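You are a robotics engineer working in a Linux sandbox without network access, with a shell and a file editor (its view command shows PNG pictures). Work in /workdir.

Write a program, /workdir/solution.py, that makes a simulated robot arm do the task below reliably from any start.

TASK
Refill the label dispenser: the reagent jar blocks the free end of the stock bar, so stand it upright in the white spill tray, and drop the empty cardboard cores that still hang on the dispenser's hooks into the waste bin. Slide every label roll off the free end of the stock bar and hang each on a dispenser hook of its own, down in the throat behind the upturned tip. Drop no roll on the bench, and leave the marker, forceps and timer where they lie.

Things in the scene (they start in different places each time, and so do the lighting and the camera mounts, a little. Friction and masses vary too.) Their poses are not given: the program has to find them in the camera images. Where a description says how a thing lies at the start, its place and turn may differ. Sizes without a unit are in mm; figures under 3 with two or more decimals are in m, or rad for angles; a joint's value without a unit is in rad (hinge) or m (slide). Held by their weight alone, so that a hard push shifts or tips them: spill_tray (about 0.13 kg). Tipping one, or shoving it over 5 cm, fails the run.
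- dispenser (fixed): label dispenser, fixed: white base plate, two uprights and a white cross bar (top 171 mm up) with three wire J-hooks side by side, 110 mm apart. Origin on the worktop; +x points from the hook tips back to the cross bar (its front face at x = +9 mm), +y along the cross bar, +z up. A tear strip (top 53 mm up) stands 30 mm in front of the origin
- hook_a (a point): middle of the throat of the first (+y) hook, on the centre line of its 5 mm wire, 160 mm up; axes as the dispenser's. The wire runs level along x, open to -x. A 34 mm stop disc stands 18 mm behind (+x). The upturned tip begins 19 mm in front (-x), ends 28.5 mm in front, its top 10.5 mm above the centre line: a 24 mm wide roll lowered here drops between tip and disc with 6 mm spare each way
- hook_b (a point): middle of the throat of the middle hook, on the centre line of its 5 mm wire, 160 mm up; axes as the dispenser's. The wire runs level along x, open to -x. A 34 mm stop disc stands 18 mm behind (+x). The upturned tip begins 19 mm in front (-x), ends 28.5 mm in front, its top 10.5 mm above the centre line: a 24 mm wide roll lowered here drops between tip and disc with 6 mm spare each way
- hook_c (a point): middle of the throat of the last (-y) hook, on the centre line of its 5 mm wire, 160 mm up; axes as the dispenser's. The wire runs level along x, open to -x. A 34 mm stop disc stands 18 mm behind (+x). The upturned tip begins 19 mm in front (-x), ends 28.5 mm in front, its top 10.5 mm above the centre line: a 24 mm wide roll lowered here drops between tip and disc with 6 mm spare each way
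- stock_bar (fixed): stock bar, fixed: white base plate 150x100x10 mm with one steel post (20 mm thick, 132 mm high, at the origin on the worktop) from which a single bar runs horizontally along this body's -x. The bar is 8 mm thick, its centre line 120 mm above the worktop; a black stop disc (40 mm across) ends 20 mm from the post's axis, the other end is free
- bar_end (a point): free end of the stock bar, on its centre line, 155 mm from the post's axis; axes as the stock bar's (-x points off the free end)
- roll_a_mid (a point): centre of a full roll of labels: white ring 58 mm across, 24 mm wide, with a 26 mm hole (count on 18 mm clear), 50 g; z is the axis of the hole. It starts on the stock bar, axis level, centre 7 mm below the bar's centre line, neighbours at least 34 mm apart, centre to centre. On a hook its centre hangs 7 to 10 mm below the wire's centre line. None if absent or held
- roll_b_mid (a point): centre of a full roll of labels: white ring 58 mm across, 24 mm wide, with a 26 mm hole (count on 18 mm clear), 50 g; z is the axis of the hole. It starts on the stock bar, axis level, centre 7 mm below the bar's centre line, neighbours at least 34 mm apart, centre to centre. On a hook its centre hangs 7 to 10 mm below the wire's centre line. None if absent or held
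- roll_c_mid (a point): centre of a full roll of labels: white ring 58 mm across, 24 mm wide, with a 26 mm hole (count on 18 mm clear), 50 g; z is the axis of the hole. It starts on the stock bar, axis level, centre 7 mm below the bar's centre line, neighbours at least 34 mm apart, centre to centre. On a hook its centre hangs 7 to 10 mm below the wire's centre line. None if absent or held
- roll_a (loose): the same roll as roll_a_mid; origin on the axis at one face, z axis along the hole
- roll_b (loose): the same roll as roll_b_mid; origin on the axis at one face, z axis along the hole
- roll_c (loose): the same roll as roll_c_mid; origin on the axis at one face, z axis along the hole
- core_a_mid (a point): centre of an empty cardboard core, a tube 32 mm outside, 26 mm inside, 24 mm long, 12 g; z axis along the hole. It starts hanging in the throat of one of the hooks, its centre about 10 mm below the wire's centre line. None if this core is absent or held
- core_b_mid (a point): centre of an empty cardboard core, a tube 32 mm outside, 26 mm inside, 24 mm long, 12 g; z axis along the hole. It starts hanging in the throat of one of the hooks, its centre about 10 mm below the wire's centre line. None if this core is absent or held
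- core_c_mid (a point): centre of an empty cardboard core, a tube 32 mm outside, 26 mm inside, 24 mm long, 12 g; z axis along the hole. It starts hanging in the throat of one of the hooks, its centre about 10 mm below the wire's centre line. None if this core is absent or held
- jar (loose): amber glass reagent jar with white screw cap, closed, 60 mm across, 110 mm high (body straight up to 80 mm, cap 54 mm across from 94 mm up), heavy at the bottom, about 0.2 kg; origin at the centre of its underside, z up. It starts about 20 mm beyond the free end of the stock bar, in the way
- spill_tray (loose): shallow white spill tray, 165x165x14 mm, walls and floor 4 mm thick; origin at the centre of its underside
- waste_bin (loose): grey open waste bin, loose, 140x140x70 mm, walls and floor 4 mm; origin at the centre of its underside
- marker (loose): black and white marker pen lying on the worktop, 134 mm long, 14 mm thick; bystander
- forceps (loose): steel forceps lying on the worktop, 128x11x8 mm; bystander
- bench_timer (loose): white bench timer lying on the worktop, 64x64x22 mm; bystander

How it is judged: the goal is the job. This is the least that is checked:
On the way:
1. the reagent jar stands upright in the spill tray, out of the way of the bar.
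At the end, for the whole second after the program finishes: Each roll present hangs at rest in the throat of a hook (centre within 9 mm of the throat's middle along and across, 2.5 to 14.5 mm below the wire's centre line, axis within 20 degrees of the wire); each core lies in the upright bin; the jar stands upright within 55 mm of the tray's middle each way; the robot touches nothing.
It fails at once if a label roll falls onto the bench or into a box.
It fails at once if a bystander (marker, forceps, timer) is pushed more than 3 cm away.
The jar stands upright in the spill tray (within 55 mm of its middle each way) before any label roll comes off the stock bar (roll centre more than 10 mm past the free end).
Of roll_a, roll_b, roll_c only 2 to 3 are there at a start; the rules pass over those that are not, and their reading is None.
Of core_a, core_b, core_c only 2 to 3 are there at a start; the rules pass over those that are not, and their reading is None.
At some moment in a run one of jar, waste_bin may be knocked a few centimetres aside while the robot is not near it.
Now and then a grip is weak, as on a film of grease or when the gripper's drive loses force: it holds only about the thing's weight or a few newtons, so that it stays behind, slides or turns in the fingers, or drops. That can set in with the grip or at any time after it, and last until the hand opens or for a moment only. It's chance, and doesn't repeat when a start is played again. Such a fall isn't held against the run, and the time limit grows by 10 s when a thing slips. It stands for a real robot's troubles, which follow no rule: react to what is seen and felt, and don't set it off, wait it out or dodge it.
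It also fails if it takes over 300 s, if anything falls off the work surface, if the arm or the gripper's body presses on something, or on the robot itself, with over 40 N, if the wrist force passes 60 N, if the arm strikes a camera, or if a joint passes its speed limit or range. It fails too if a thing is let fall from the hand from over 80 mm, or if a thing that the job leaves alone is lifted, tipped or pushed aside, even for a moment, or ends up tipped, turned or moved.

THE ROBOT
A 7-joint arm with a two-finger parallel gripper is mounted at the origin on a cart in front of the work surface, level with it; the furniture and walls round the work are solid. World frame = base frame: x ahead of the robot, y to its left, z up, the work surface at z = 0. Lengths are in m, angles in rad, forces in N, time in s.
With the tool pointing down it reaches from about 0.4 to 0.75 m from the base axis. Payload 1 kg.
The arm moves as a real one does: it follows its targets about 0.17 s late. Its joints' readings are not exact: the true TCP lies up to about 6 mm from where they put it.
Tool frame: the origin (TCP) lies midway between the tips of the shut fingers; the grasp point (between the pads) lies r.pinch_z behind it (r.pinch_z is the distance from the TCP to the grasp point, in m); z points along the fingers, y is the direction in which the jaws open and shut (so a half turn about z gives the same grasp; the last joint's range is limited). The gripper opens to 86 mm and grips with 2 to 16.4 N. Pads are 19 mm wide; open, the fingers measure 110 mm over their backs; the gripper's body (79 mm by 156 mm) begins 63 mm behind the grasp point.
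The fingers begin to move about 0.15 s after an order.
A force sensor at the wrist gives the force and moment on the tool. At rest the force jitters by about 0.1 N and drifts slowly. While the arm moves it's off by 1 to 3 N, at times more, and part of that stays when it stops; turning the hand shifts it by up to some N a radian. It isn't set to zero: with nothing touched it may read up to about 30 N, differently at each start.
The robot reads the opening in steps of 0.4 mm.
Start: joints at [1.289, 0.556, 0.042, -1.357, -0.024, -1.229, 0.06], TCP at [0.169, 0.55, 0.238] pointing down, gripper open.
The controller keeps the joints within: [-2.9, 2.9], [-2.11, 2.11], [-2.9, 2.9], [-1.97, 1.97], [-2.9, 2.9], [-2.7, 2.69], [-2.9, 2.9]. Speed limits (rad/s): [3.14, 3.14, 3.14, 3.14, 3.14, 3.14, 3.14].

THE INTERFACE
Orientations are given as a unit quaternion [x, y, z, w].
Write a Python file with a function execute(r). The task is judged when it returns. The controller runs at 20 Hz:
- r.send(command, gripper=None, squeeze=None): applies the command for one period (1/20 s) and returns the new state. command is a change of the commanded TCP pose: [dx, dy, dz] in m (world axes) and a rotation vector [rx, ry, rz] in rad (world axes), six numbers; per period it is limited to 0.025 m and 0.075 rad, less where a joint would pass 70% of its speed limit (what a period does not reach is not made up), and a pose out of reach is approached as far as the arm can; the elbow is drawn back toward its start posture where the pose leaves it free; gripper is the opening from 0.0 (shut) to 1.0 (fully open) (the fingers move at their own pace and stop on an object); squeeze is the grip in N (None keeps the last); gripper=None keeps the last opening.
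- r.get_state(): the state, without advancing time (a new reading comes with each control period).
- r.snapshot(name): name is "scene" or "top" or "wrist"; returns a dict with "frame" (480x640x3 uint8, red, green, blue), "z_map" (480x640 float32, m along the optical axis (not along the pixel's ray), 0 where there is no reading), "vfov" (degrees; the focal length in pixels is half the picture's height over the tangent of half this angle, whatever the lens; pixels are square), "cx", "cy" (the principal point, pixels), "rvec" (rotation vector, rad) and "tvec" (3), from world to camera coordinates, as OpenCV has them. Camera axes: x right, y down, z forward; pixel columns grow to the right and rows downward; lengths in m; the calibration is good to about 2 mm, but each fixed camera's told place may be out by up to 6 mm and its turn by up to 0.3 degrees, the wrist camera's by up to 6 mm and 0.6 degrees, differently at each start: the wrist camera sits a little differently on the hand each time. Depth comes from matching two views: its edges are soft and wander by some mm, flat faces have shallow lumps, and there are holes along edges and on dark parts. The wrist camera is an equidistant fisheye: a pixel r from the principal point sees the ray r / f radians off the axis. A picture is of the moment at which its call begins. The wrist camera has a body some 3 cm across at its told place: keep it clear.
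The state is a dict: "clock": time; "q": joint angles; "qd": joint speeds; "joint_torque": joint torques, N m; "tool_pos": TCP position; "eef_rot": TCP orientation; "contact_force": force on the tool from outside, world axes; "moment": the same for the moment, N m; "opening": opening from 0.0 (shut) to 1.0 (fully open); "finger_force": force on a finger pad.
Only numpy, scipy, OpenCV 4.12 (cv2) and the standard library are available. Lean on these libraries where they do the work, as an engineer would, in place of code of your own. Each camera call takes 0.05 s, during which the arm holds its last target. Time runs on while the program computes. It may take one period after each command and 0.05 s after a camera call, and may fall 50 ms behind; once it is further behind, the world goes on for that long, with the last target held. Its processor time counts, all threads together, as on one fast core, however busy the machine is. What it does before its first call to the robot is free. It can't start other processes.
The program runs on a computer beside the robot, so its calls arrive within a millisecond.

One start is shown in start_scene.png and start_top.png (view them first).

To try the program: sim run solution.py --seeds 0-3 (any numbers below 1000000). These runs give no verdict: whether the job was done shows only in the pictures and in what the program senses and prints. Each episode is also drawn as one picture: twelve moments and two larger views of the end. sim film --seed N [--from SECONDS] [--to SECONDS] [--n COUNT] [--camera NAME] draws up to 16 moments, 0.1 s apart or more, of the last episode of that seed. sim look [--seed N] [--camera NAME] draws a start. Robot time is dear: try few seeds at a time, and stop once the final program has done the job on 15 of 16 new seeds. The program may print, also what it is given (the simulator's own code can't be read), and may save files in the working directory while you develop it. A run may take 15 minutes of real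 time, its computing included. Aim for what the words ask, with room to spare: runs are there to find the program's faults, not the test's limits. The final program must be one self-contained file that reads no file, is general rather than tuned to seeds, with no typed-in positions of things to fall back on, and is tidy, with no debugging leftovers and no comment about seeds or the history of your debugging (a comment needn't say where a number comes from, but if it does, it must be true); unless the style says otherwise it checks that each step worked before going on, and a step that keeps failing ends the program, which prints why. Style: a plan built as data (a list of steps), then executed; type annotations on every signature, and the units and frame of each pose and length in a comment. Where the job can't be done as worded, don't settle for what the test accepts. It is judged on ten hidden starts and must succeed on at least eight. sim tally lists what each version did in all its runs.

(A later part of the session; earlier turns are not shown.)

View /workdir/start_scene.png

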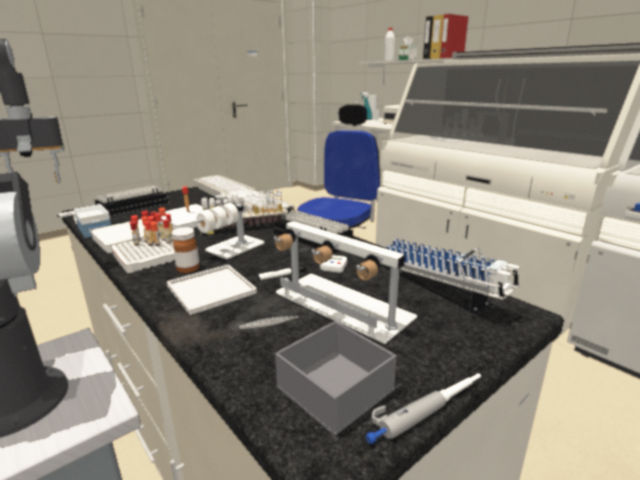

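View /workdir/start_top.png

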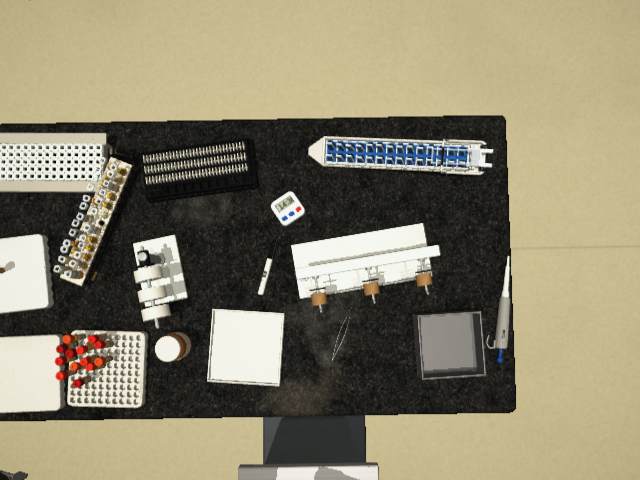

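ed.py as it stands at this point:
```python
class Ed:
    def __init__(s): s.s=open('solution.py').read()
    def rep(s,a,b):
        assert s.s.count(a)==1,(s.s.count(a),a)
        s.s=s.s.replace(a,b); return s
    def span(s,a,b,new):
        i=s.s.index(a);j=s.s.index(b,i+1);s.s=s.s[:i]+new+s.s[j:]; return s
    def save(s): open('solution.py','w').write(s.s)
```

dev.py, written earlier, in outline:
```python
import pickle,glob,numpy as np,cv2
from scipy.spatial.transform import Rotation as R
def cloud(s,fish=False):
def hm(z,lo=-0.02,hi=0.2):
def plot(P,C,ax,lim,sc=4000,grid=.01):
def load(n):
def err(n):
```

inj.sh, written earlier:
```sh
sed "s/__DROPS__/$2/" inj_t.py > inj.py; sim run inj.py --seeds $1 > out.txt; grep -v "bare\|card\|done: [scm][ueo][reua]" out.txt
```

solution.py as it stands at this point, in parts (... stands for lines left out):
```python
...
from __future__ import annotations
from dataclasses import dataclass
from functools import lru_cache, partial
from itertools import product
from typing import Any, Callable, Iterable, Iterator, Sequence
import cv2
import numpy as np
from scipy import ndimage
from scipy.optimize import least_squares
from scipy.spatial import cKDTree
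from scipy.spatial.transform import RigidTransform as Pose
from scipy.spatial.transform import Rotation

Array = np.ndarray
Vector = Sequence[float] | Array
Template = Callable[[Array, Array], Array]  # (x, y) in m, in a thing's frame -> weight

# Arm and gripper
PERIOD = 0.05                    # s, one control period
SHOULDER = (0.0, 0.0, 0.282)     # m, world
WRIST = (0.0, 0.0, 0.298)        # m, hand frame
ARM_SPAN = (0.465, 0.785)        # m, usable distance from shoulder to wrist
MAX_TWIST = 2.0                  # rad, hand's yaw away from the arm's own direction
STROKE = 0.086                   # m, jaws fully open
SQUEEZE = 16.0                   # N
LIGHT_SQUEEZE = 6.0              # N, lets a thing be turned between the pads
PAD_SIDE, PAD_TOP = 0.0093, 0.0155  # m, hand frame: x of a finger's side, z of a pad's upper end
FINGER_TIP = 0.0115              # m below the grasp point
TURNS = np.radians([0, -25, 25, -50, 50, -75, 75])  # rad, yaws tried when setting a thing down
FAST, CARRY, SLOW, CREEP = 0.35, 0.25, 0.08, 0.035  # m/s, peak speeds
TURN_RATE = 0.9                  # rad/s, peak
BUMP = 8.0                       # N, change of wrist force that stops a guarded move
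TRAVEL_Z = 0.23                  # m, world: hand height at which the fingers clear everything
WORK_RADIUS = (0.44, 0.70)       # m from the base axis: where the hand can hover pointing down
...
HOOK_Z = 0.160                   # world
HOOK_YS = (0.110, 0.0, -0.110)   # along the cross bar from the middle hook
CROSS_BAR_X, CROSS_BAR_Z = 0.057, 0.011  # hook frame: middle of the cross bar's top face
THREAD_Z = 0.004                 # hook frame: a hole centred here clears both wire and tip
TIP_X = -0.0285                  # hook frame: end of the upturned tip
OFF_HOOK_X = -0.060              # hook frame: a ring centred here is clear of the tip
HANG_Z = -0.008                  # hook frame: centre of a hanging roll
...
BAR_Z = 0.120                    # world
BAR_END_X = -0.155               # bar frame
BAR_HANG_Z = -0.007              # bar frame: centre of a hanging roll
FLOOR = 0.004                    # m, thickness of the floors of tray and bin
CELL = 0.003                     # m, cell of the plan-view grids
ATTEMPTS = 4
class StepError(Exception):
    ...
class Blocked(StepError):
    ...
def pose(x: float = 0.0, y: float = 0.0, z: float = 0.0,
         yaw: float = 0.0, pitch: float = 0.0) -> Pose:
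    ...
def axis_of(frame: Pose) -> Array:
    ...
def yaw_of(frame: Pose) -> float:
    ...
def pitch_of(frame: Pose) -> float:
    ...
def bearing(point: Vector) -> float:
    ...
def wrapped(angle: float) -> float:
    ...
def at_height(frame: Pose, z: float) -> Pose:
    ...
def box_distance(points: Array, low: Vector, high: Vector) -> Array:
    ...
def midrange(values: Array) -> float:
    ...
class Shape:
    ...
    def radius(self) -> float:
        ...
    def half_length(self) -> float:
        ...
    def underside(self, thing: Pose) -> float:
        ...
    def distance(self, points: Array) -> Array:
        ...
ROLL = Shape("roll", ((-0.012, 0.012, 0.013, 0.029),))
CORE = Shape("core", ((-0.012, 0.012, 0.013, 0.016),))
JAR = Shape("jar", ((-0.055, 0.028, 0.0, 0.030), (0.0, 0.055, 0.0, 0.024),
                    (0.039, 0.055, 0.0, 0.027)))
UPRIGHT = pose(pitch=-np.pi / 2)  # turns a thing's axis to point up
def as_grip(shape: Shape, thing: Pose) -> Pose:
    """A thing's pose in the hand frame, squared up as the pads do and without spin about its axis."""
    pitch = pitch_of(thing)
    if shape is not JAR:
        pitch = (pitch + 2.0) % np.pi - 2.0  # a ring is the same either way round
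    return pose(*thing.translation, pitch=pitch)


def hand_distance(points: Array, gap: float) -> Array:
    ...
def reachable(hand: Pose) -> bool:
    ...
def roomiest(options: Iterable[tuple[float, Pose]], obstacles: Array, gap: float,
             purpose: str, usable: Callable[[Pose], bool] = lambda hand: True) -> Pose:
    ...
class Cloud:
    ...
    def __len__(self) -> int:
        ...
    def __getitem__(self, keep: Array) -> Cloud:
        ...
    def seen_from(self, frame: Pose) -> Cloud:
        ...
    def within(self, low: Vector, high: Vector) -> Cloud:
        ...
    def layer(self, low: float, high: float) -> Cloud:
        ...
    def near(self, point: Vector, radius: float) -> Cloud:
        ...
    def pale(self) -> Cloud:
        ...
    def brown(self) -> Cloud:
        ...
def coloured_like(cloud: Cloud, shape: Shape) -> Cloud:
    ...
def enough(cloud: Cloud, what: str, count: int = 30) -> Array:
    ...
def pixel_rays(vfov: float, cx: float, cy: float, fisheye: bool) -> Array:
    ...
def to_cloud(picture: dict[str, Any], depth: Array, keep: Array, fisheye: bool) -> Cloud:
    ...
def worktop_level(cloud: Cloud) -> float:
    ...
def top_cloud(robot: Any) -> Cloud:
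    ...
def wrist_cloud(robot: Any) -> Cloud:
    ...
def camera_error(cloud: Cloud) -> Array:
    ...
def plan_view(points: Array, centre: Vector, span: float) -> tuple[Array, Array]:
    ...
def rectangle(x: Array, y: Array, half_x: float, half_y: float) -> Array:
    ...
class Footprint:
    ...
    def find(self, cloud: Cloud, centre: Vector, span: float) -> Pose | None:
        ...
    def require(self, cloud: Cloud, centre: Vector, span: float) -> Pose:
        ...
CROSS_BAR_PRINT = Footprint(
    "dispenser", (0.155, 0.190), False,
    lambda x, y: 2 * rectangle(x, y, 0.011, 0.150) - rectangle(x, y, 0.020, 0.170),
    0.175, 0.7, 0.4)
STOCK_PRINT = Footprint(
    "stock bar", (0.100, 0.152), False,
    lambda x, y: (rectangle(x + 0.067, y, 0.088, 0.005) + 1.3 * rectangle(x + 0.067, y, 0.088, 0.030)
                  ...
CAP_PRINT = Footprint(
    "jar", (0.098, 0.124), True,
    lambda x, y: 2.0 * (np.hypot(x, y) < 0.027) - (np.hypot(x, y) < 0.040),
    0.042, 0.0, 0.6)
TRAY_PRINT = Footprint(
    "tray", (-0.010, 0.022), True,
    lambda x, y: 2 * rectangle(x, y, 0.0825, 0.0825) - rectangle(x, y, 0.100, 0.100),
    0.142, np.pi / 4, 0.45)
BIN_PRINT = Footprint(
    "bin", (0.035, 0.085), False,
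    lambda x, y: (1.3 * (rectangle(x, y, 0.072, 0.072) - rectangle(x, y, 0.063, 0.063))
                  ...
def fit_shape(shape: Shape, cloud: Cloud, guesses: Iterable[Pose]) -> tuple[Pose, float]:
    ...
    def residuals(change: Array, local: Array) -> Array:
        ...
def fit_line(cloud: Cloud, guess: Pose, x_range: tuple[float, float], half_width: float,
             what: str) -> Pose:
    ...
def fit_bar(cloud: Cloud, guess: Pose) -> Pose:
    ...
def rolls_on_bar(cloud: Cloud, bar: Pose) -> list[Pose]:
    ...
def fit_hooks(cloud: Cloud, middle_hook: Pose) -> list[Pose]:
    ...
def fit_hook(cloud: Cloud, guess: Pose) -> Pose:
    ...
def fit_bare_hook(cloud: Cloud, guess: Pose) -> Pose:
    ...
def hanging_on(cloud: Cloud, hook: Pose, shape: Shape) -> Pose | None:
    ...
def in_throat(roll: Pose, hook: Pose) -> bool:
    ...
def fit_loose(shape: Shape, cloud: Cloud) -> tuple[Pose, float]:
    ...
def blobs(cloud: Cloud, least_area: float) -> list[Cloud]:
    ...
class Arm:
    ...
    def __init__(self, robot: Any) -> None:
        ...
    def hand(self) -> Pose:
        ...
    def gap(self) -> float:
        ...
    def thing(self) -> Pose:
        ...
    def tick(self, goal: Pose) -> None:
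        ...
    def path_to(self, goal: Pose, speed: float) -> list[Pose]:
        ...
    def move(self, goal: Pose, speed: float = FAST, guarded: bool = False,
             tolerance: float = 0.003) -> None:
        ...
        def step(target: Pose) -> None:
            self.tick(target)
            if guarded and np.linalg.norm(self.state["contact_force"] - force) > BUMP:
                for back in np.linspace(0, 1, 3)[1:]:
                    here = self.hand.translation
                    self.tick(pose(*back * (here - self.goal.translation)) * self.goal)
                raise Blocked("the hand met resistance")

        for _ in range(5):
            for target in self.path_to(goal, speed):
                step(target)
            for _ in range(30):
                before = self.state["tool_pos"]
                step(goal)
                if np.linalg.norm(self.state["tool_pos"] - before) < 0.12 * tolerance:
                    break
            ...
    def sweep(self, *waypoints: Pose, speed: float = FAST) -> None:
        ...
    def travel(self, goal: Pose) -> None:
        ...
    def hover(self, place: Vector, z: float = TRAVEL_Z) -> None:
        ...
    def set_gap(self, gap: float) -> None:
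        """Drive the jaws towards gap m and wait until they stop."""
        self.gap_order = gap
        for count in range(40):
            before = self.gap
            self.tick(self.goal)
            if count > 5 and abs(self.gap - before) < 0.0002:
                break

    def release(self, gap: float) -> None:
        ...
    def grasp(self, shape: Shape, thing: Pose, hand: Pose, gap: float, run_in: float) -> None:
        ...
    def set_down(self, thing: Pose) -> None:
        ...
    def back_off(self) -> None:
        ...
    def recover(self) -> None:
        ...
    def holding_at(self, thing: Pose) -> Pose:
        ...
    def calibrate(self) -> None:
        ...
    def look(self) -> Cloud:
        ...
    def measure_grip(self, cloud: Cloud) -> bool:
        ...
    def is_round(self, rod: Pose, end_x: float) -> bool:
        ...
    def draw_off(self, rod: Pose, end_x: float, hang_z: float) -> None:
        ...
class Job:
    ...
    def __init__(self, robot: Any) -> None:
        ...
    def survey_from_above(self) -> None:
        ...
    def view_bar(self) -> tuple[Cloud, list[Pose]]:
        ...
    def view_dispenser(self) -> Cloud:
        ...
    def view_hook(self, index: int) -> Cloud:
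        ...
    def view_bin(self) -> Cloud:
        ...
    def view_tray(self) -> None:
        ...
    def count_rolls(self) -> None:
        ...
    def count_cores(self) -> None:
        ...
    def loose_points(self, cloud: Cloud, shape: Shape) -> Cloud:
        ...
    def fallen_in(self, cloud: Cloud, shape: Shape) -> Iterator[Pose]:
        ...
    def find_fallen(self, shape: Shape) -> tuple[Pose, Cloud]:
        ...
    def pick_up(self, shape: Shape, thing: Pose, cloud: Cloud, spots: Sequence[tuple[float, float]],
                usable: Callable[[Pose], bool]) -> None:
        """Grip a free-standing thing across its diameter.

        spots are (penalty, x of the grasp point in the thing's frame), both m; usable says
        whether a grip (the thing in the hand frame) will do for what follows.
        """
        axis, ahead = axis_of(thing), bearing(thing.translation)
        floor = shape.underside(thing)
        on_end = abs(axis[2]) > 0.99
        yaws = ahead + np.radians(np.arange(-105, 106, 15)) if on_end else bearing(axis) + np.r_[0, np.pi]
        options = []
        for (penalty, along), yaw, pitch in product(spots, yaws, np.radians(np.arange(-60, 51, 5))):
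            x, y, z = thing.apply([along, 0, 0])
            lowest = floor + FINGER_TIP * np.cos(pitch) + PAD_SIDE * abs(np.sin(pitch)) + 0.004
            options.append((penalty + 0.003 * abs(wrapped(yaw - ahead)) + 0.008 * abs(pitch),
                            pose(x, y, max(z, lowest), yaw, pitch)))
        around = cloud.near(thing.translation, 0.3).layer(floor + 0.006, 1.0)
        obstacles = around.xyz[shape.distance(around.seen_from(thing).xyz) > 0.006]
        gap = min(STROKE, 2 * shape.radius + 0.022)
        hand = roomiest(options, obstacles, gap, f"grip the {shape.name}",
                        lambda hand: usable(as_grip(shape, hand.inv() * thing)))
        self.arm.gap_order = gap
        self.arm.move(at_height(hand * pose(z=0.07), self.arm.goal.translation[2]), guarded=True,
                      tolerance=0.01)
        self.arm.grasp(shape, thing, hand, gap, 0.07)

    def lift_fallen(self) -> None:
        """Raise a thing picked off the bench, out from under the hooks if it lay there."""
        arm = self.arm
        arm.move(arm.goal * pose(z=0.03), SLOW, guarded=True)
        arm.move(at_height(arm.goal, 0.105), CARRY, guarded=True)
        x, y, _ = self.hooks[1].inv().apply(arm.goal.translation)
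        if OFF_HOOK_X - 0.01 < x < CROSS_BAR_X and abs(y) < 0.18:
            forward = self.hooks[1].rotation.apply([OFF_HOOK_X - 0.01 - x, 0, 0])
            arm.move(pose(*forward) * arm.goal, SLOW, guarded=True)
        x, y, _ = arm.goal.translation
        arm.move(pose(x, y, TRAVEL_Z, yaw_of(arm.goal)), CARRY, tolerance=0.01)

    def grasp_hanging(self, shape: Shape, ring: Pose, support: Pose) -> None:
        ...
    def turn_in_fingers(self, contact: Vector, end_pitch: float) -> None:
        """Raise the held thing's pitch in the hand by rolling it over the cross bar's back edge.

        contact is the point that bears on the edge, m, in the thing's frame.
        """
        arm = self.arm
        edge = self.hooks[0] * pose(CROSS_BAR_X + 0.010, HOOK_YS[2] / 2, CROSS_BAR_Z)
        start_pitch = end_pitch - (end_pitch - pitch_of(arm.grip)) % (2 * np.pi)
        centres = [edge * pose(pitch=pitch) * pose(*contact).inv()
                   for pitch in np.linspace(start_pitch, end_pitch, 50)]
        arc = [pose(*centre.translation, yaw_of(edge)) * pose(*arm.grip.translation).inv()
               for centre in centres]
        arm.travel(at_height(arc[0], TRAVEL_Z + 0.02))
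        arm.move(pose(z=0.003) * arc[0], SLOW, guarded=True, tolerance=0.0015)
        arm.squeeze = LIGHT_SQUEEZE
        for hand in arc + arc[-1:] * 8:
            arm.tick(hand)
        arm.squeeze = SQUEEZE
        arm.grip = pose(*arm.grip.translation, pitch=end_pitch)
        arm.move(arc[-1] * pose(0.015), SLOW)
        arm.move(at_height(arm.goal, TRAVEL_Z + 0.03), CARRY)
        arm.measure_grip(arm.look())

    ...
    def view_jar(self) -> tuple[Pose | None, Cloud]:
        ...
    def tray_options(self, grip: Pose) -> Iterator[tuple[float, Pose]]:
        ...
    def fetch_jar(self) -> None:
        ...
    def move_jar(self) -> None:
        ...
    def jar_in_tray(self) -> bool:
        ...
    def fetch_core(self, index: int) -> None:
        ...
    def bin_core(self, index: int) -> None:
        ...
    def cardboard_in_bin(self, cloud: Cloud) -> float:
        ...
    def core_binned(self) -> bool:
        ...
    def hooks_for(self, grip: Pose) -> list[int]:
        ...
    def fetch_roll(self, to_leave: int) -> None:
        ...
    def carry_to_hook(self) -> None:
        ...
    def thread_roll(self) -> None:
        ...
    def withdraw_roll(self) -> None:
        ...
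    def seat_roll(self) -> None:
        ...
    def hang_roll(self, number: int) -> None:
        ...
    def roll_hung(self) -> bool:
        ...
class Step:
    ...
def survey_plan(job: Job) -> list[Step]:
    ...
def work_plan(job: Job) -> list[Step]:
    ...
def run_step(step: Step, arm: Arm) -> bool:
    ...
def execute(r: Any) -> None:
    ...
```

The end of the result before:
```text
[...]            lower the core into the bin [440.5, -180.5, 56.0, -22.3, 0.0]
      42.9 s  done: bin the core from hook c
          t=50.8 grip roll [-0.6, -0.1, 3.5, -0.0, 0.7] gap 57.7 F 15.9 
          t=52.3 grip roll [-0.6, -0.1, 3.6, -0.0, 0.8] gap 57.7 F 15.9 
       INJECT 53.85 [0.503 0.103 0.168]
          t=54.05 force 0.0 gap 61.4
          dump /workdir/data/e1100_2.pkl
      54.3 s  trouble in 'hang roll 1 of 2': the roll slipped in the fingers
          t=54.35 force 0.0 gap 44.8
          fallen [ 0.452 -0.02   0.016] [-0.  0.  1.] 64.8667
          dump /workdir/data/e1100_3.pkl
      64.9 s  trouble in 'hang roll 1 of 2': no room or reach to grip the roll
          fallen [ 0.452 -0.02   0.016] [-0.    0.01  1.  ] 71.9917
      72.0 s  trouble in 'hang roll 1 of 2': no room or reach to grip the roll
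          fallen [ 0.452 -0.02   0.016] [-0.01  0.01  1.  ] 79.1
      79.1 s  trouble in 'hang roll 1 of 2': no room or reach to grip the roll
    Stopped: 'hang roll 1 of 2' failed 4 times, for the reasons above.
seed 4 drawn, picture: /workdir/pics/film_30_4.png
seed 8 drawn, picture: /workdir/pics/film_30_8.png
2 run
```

```bash
cd /workdir; sed -n '/t=102.1/,/121.4/p' out.txt; sim film --seed 4 --from 104 --to 120 --n 8 --camera wrist
```

```text
          t=102.1 grip roll [1.8, -0.0, 3.5, -0.0, 1.0] gap 57.7 F 16.0 
          t=106.7 grip roll [1.8, 0.1, 3.6, -0.0, 0.8] gap 57.7 F 16.0 
          bare [0.7, -0.3, 0.4, -0.0, -0.0]
          t=108.6 grip roll [1.8, 0.1, 3.6, -0.0, 0.8] gap 57.7 F 16.0 
          bare [-0.4, -0.0, -0.0, -0.0, -0.0]
          t=110.0 grip roll [1.8, 0.0, 3.5, -0.0, 0.7] gap 57.7 F 16.0 
          bare [-0.0, -0.0, 0.1, -0.0, -0.0]
          t=114.3 grip roll [1.8, 0.0, 3.5, -0.0, 0.7] gap 57.7 F 16.0 
          dump /workdir/data/e1957_3.pkl
     116.9 s  trouble in 'hang roll 2 of 2': the arm cannot reach its target
          t=117.2 grip roll [1.8, -0.0, 3.5, -0.0, 1.0] gap 57.7 F 16.0 
          hung [0.2, -0.9, -9.6, 2.5, 0.2]
     121.4 s  done: hang roll 2 of 2
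picture: /workdir/pics/part_0_4.png
```

```bash
cd /workdir; python3 - <<'E'
from ed import Ed
e=Ed()
e.rep('''            for _ in range(30):
                before = self.state["tool_pos"]
                step(goal)
                if np.linalg.norm(self.state["tool_pos"] - before) < 0.12 * tolerance:
''','''            for count in range(30):
                before = self.state["tool_pos"]
                step(goal)
                if count >= LAG and np.linalg.norm(self.state["tool_pos"] - before) < 0.12 * tolerance:
''')
e.rep("if count > 5 and abs","if count > LAG and abs")
e.rep("SHOULDER =","LAG = 5                          # periods until the arm or the jaws have surely responded\nSHOULDER =")
e.rep("MAX_TWIST = 2.0 ","MAX_TWIST = 2.4 ")
e.rep("np.arange(-105, 106, 15)","np.arange(-135, 136, 15)")
e.rep("(pitch + 2.0) % np.pi - 2.0","(pitch + 2.3) % np.pi - 2.3")
e.rep("arm.move(pose(x, y, TRAVEL_Z, yaw_of(arm.goal)), CARRY, tolerance=0.01)","""arm.move(pose(x, y, TRAVEL_Z, yaw_of(arm.goal)), CARRY, tolerance=0.01)
        arm.hover(arm.goal.translation)""")
e.rep('''        arm.move(pose(z=0.003) * arc[0], SLOW, guarded=True, tolerance=0.0015)
        arm.squeeze = LIGHT_SQUEEZE
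''','''        arm.move(pose(z=0.012) * arc[0], SLOW, guarded=True, tolerance=0.0015)
        arm.squeeze = LIGHT_SQUEEZE
        arm.sweep(arc[0], speed=CREEP)
''')
e.save()
E
sh inj.sh 8,12,13 "dict(jar=1.3,roll=1.5)"
```

```text
seed 8: ran (139.71 s, 2.66 s of it while the program computed)
  peaks (forces smoothed over 0.04 s; joint_speed as a share of its limit): {'wrist_N': 11.68, 'joint_speed': 0.3}
  printed:
           grip the jar [476.5, 245.3, 67.8, -2.8, 5.0]
          t=16.2 grip jar [0.6, -0.1, -11.9, -0.0, -95.6] gap 59.9 F 16.0 
           stand the jar in the tray [426.9, 46.1, 70.9, 4.3, 5.6]
       INJECT 17.6167 [0.431 0.06  0.096]
          t=17.82 force 0.0 gap 63.5
          t=18.0 grip jar [-4.1, 7.1, -48.2, -0.0, -95.0] gap 66.8 F 0.1 SLIP
          dump /workdir/data/e1100_1.pkl
      18.2 s  trouble in 'stand the jar in the tray': the jar slipped in the fingers
          t=18.23 force 16.0 gap 54.1
           grip the jar [419.8, 46.5, 71.5, 6.3, 10.1]
          t=26.6 grip jar [1.9, 0.1, -11.6, -0.0, -100.6] gap 59.9 F 16.0 
           stand the jar in the tray [465.8, -17.6, 70.7, -2.2, 10.6]
          t=27.6 grip jar [2.0, 0.2, -11.6, -0.0, -100.7] gap 59.9 F 16.0 
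          dump /workdir/data/e1100_2.pkl
      32.2 s  done: stand the jar in the tray
          t=36.9 grip core [-1.1, 0.1, 4.0, -0.0, 0.2] gap 30.7 F 16.0 
           lower the core into the bin [441.0, -180.0, 56.0, -22.2, 0.0]
      44.1 s  done: bin the core from hook a
          t=49.0 grip core [-1.8, 0.4, 4.0, 0.0, -0.8] gap 31.0 F 16.0 
           lower the core into the bin [417.0, -182.2, 56.0, -22.2, 6.2]
      56.0 s  done: bin the core from hook c
          t=64.7 grip roll [-0.7, 0.0, 4.4, -0.0, 0.6] gap 57.7 F 15.9 
          t=66.3 grip roll [-0.7, -0.0, 4.4, -0.0, 0.4] gap 57.7 F 15.9 
       INJECT 67.8583 [0.504 0.103 0.168]
          t=68.06 force 0.0 gap 61.4
          dump /workdir/data/e1100_3.pkl
      68.3 s  trouble in 'hang roll 1 of 2': the roll slipped in the fingers
          t=68.36 force 0.0 gap 44.8
          fallen [ 0.645 -0.012  0.029] [-0.13  0.99 -0.  ] 81.2333
           grip the roll [644.6, -11.7, 29.0, -82.6, -34.2]
          t=93.7 grip roll [-2.0, 0.0, 0.8, -0.0, 6.0] gap 57.7 F 16.0 
          t=98.5 grip roll [-2.0, -0.0, 0.8, -0.0, 6.0] gap 57.7 F 16.0 
          t=101.6 grip roll [-2.0, -0.0, 0.7, -0.0, 6.0] gap 57.7 F 16.0 
          hung [0.9, 0.4, -6.8, 0.8, -0.3]
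     104.3 s  done: hang roll 1 of 2
          t=111.0 grip roll [-1.7, -0.0, 3.2, -0.0, 0.9] gap 57.7 F 15.9 
          t=113.3 grip roll [-1.7, -0.1, 3.3, -0.0, 0.7] gap 57.7 F 15.9 
          t=114.7 grip roll [-1.7, -0.0, 3.3, -0.0, 0.6] gap 57.7 F 15.9 
          t=118.9 grip roll [-1.7, 0.0, 3.2, -0.0, 0.8] gap 57.7 F 15.9 
          t=122.0 grip roll [-1.7, 0.0, 3.3, -0.0, 0.7] gap 57.7 F 15.9 
          hung [0.6, -1.2, -9.5, 2.5, 0.5]
     124.6 s  done: hang roll 2 of 2
           grip the jar [464.9, -19.0, 71.7, -2.4, 15.0]
          t=132.6 grip jar [2.8, 0.0, -12.8, -0.0, -105.6] gap 59.9 F 16.0 
           stand the jar in the tray [377.7, 38.0, 72.1, 5.8, 15.7]
          t=133.7 grip jar [2.8, 0.0, -12.7, -0.0, -105.5] gap 59.9 F 16.0 
    Finished: the dispenser is refilled.
seed 12: ran (72.27 s, 7.02 s of it while the program computed)
  peaks (forces smoothed over 0.04 s; joint_speed as a share of its limit): {'wrist_N': 4.69, 'joint_speed': 0.3}
  printed:
           grip the jar [400.7, 303.2, 102.1, 37.2, -0.0]
          t=17.7 grip jar [0.9, 0.2, -46.7, -0.0, -90.8] gap 53.8 F 16.0 
           stand the jar in the tray [381.7, -240.1, 105.7, -31.6, 1.0]
       INJECT 19.1333 [0.397 0.171 0.186]
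          t=19.33 force 0.0 gap 57.4
          dump /workdir/data/e2458_1.pkl
      19.6 s  trouble in 'stand the jar in the tray': the jar slipped in the fingers
          t=19.63 force 0.0 gap 40.8
          dump /workdir/data/e2458_2.pkl
      37.6 s  trouble in 'stand the jar in the tray': cannot find the fallen jar
          dump /workdir/data/e2458_3.pkl
      54.2 s  trouble in 'stand the jar in the tray': cannot find the fallen jar
      70.6 s  trouble in 'stand the jar in the tray': cannot find the fallen jar
    Stopped: 'stand the jar in the tray' failed 4 times, for the reasons above.
seed 13: ran (198.32 s, 2.72 s of it while the program computed)
  peaks (forces smoothed over 0.04 s; joint_speed as a share of its limit): {'wrist_N': 16.64, 'joint_speed': 0.27}
  printed:
           grip the jar [417.8, 252.9, 68.0, 16.2, -5.2]
          t=17.2 grip jar [-2.3, -0.1, -12.0, 0.0, -86.3] gap 59.9 F 16.0 
           stand the jar in the tray [393.3, -313.8, 71.2, -38.6, -4.7]
       INJECT 18.75 [0.415 0.127 0.151]
          t=18.95 force 0.0 gap 63.5
          dump /workdir/data/e3829_1.pkl
      19.2 s  trouble in 'stand the jar in the tray': the jar slipped in the fingers
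          t=19.25 force 17.2 gap 54.5
          t=19.9 grip jar [-6.6, 16.9, -51.0, 0.0, -84.9] gap 54.5 F 17.4 SLIP
          dump /workdir/data/e3829_2.pkl
      21.3 s  trouble in 'stand the jar in the tray': the hand met resistance
          t=22.8 grip jar [-6.6, 17.2, -50.8, 0.0, -85.1] gap 54.9 F 15.8 
           stand the jar in the tray [383.0, -327.8, 110.1, -38.6, -6.3]
          t=25.6 grip jar [-6.7, 17.1, -50.8, 0.0, -84.7] gap 54.9 F 15.9 
          dump /workdir/data/e3829_3.pkl
      31.6 s  done: stand the jar in the tray
          t=37.1 grip core [0.8, 0.3, 3.6, 0.0, -1.3] gap 30.7 F 16.0 
           lower the core into the bin [432.0, 12.0, 56.0, 1.6, 5.7]
      44.0 s  done: bin the core from hook a
          t=49.5 grip core [-0.8, 0.6, 3.4, 0.0, -0.5] gap 30.7 F 16.0 
           lower the core into the bin [457.0, 9.8, 56.0, 1.5, 5.7]
      57.2 s  done: bin the core from hook b
          t=63.1 grip core [-2.3, 0.4, 3.6, 0.0, -0.4] gap 30.7 F 16.0 
           lower the core into the bin [404.0, 11.2, 56.0, 1.3, 11.5]
      71.3 s  done: bin the core from hook c
           grip the jar [412.9, -260.0, 72.2, -32.2, 0.0]
          t=79.8 grip jar [0.7, 0.0, -13.9, -0.0, -95.5] gap 59.9 F 16.0 
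           stand the jar in the tray [380.5, -328.4, 72.9, -40.8, 7.3]
          t=80.7 grip jar [0.8, -0.1, -13.9, -0.0, -95.5] gap 59.9 F 16.0 
          t=92.2 grip roll [-1.2, 0.0, 3.1, -0.0, 0.4] gap 57.7 F 15.9 
          t=93.9 grip roll [-1.3, 0.1, 3.1, -0.0, 0.5] gap 57.7 F 15.9 
       INJECT 95.4667 [0.477 0.129 0.169]
          t=95.67 force 0.0 gap 61.4
      95.9 s  trouble in 'hang roll 1 of 3': the roll slipped in the fingers
          t=95.97 force 0.0 gap 44.8
          fallen [0.637 0.135 0.013] [-0.01  0.    1.  ] 108.3167
           grip the roll [637.4, 135.0, 16.3, -48.0, 0.0]
          t=114.33 force 4.1 gap 57.7
     114.8 s  trouble in 'hang roll 1 of 3': the roll slipped in the fingers
          t=114.83 force 0.0 gap 30.7
          fallen [0.635 0.134 0.013] [-0.01  0.    1.  ] 123.8667
           grip the roll [635.1, 133.5, 16.4, -48.1, 0.0]
          t=134.9 grip roll [-2.0, -0.2, -3.7, -0.0, -90.6] gap 57.4 F 16.0 
          t=138.56 force 6.0 gap 57.4
          t=142.06 force 16.0 gap 57.4
          t=144.0 grip roll [-0.9, -0.0, 3.0, 0.0, -3.8] gap 57.4 F 16.0 SLIP
          t=148.0 grip roll [-0.9, -0.1, 3.0, 0.0, -3.5] gap 57.4 F 16.0 
          t=151.1 grip roll [-0.9, 0.1, 3.1, 0.0, -3.6] gap 57.4 F 16.0 
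          hung [1.1, 0.6, -8.1, 0.1, -4.1]
     154.0 s  done: hang roll 1 of 3
          t=160.7 grip roll [-2.4, -0.0, 2.9, -0.0, 0.3] gap 57.7 F 16.0 
          t=162.3 grip roll [-2.4, 0.0, 2.9, -0.0, 0.2] gap 57.7 F 16.0 
          t=163.6 grip roll [-2.4, 0.1, 2.9, -0.0, 0.3] gap 57.7 F 16.0 
          t=168.5 grip roll [-2.4, 0.0, 2.8, -0.0, 0.3] gap 57.7 F 16.0 
          t=171.6 grip roll [-2.5, -0.0, 2.8, -0.0, 0.6] gap 57.7 F 16.0 
          hung [0.5, -0.5, -10.1, 2.5, 0.4]
     174.2 s  done: hang roll 2 of 3
          t=180.8 grip roll [-0.2, -0.0, 2.4, -0.0, 0.3] gap 57.7 F 15.9 
          t=183.1 grip roll [-0.3, -0.0, 2.5, -0.0, 0.3] gap 57.7 F 15.9 
          t=184.5 grip roll [-0.2, 0.0, 2.5, -0.0, 0.3] gap 57.7 F 15.9 
          t=188.6 grip roll [-0.2, 0.1, 2.5, -0.0, 0.3] gap 57.7 F 15.9 
          t=191.8 grip roll [-0.2, 0.0, 2.5, -0.0, 0.3] gap 57.7 F 15.9 
          hung [0.3, -0.8, -10.0, 2.4, 0.0]
     194.4 s  done: hang roll 3 of 3
    Finished: the dispenser is refilled.
seed 8 drawn, picture: /workdir/pics/film_33_8.png
seed 12 drawn, picture: /workdir/pics/film_33_12.png
seed 13 drawn, picture: /workdir/pics/film_33_13.png
3 run
```

View /workdir/pics/film_33_8.png

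View /workdir/pics/film_33_12.png

View /workdir/pics/film_33_13.png

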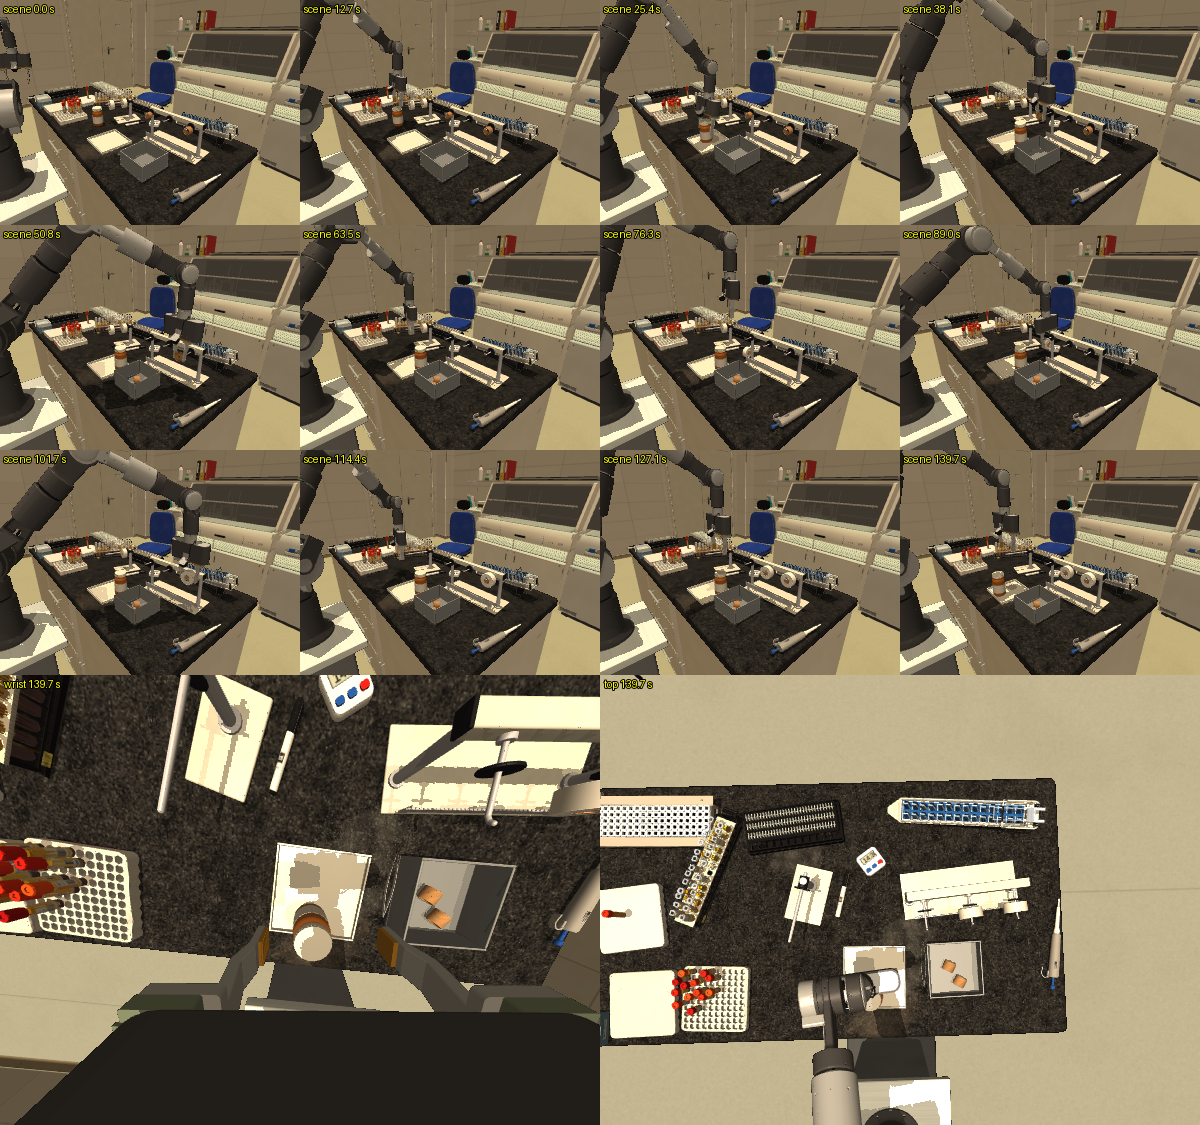

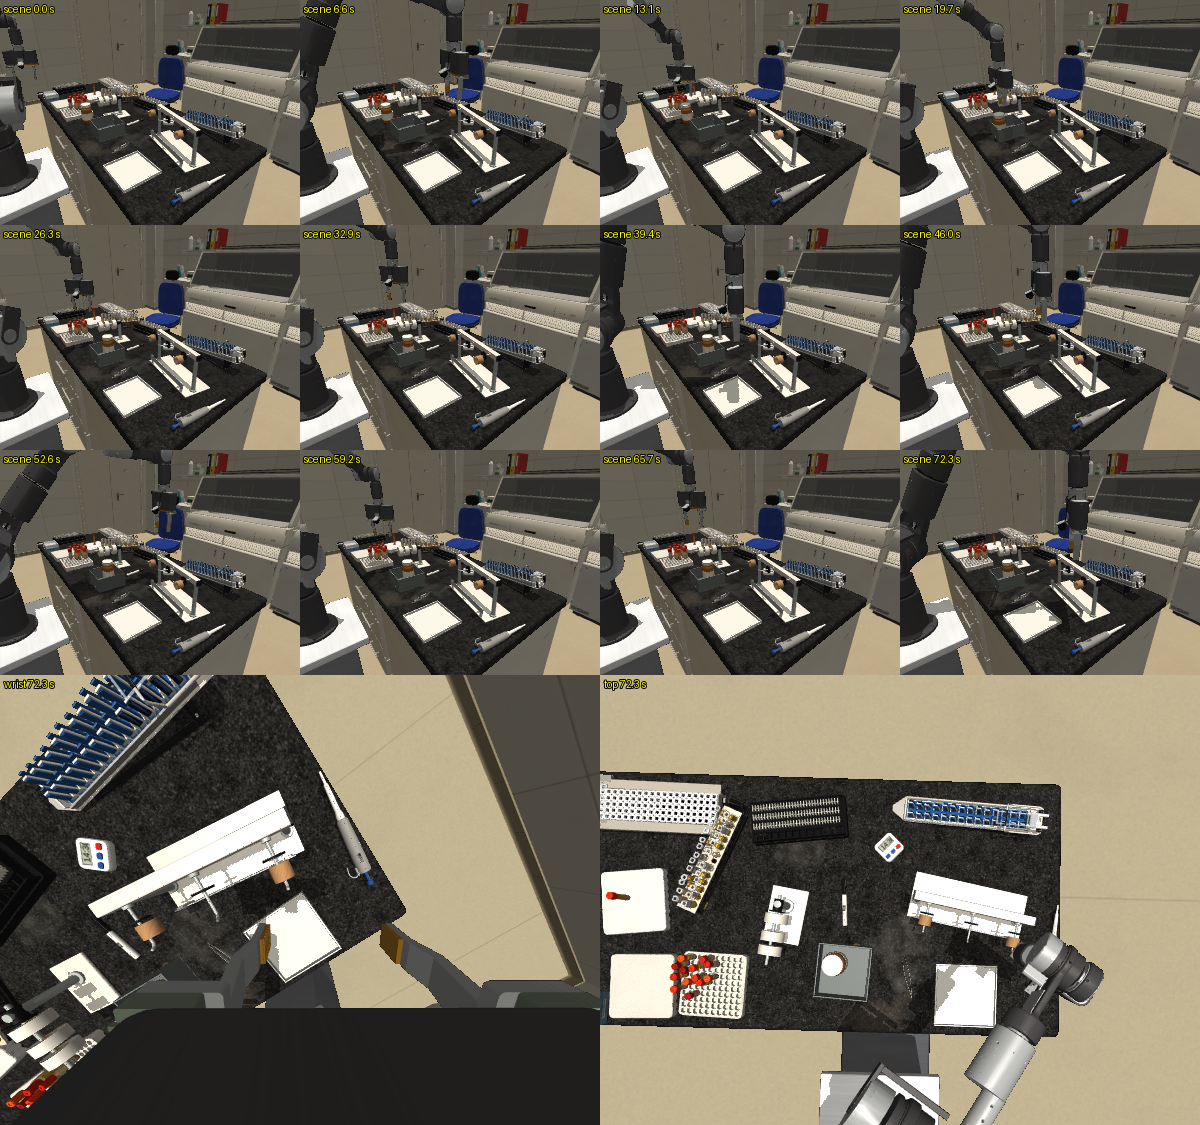

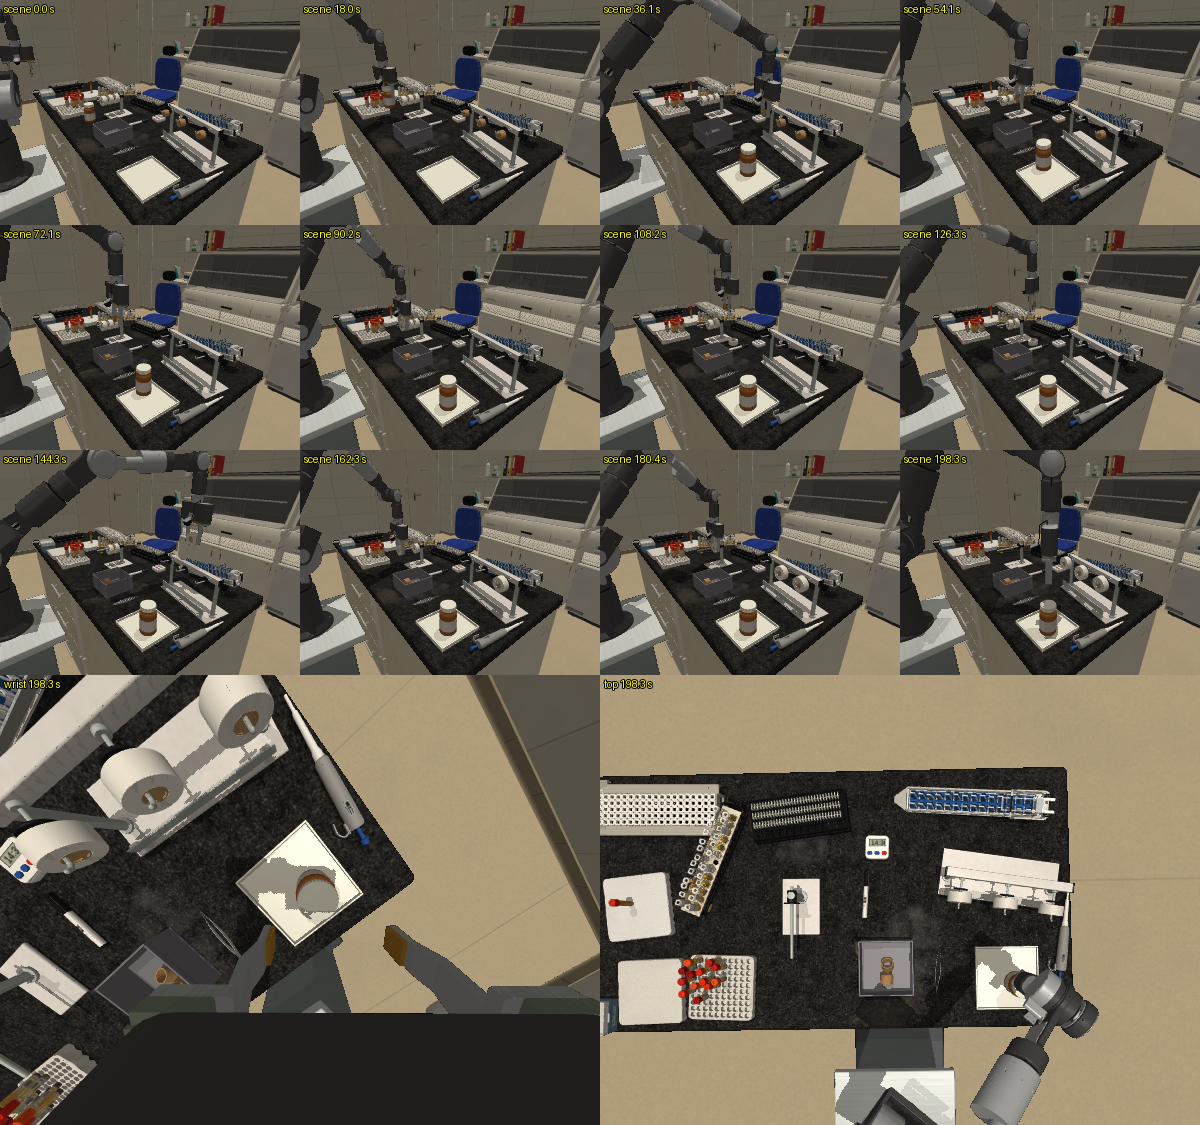

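```bash
cd /workdir; python3 -c "
from dev import *; import solution as S
import os
for n in sorted(glob.glob('data/e*')):
    c,p,d=err(os.path.basename(n)[:-4]);out=[n]
    def st(name,k):
        if len(k)>100: out.append(f'{name} S{np.percentile(k.hsv[:,1],[3,50,97]).astype(int)} V{np.percentile(k.hsv[:,2],[3,50,97]).astype(int)} H{np.percentile(k.hsv[:,0],[3,97]).astype(int)}')
    st('tray',c.seen_from(p['tray']).within((-.04,-.04,-.003),(.04,.04,.009)))
    st('roll',c.seen_from(p['bar']).within((-.15,-.02,.012),(-.025,.02,.03)))
    st('top',c.layer(-.003,.002))
    for i in range(3):
        k=c.seen_from(p['hooks'][i]).within((-.008,-.02,-.005),(.008,.02,.012));k=k[abs(k.xyz[:,1])>.005];st('core',k)
    print(*out,sep='\n    ')
"
```

```text
data/e1100_1.pkl
    tray S[41 45 48] V[153 155 189] H[18 21]
    top S[26 45 66] V[28 51 89] H[ 6 26]
data/e1100_2.pkl
    tray S[21 47 51] V[ 31 148 219] H[10 38]
    top S[19 43 64] V[23 46 87] H[ 4 45]
data/e1100_3.pkl
    tray S[10 11 28] V[209 214 215] H[29 47]
    top S[24 44 65] V[24 48 76] H[ 4 30]
data/e1944_1.pkl
    tray S[11 12 97] V[ 92 211 212] H[14 33]
    top S[ 7 27 49] V[33 53 98] H[ 0 40]
    core S[109 115 119] V[115 161 185] H[15 17]
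    core S[113 118 124] V[131 171 191] H[15 17]
data/e1957_1.pkl
    tray S[4 7 8] V[212 212 217] H[ 40 111]
    top S[12 28 47] V[31 53 81] H[ 0 38]
    core S[119 124 129] V[ 87  99 114] H[14 16]
    core S[114 118 124] V[122 160 184] H[15 17]
data/e1957_2.pkl
    tray S[ 4  8 94] V[ 89 217 218] H[ 11 111]
    top S[ 8 26 46] V[31 50 76] H[  0 111]
data/e1957_3.pkl
    tray S[  5   8 168] V[ 69 215 216] H[ 12 111]
    top S[12 27 46] V[32 52 82] H[ 0 38]
data/e1974_1.pkl
    tray S[12 13 14] V[220 221 222] H[106 109]
    top S[17 36 58] V[24 47 79] H[ 5 40]
    core S[129 133 137] V[108 122 131] H[16 17]
    core S[118 127 135] V[117 167 207] H[16 18]
data/e1974_2.pkl
    roll S[ 6 28 38] V[141 211 224] H[ 18 109]
    top S[18 36 60] V[24 47 83] H[ 5 40]
data/e1974_3.pkl
    roll S[ 6 28 38] V[141 211 224] H[ 18 109]
    top S[18 36 60] V[24 47 83] H[ 5 40]
data/e2458_1.pkl
    roll S[ 1 12 19] V[ 95 213 218] H[17 90]
    top S[ 7 23 48] V[22 43 73] H[  0 158]
data/e2458_2.pkl
    tray S[2 4 6] V[216 217 218] H[30 45]
    roll S[ 4  8 16] V[160 203 207] H[21 40]
    top S[ 7 22 46] V[23 43 69] H[  0 160]
    core S[109 114 120] V[128 168 189] H[15 17]
    core S[107 113 119] V[136 172 195] H[15 17]
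data/e2458_3.pkl
    tray S[2 4 6] V[207 217 218] H[30 45]
    roll S[ 4  6 16] V[121 203 209] H[21 40]
    top S[ 7 22 46] V[22 43 69] H[  0 160]
    core S[109 114 120] V[126 167 188] H[15 17]
    core S[107 113 119] V[137 173 195] H[15 17]
data/e3829_1.pkl
    roll S[17 19 22] V[121 217 230] H[18 23]
    top S[12 28 48] V[30 49 72] H[ 0 40]
data/e3829_2.pkl
    tray S[18 18 19] V[226 227 228] H[23 26]
    top S[10 26 45] V[32 50 77] H[ 0 45]
data/e3829_3.pkl
    tray S[ 7 21 23] V[170 174 241] H[22 34]
    top S[ 7 26 45] V[ 31  52 106] H[  0 150]
    core S[108 112 116] V[134 169 182] H[15 17]
```

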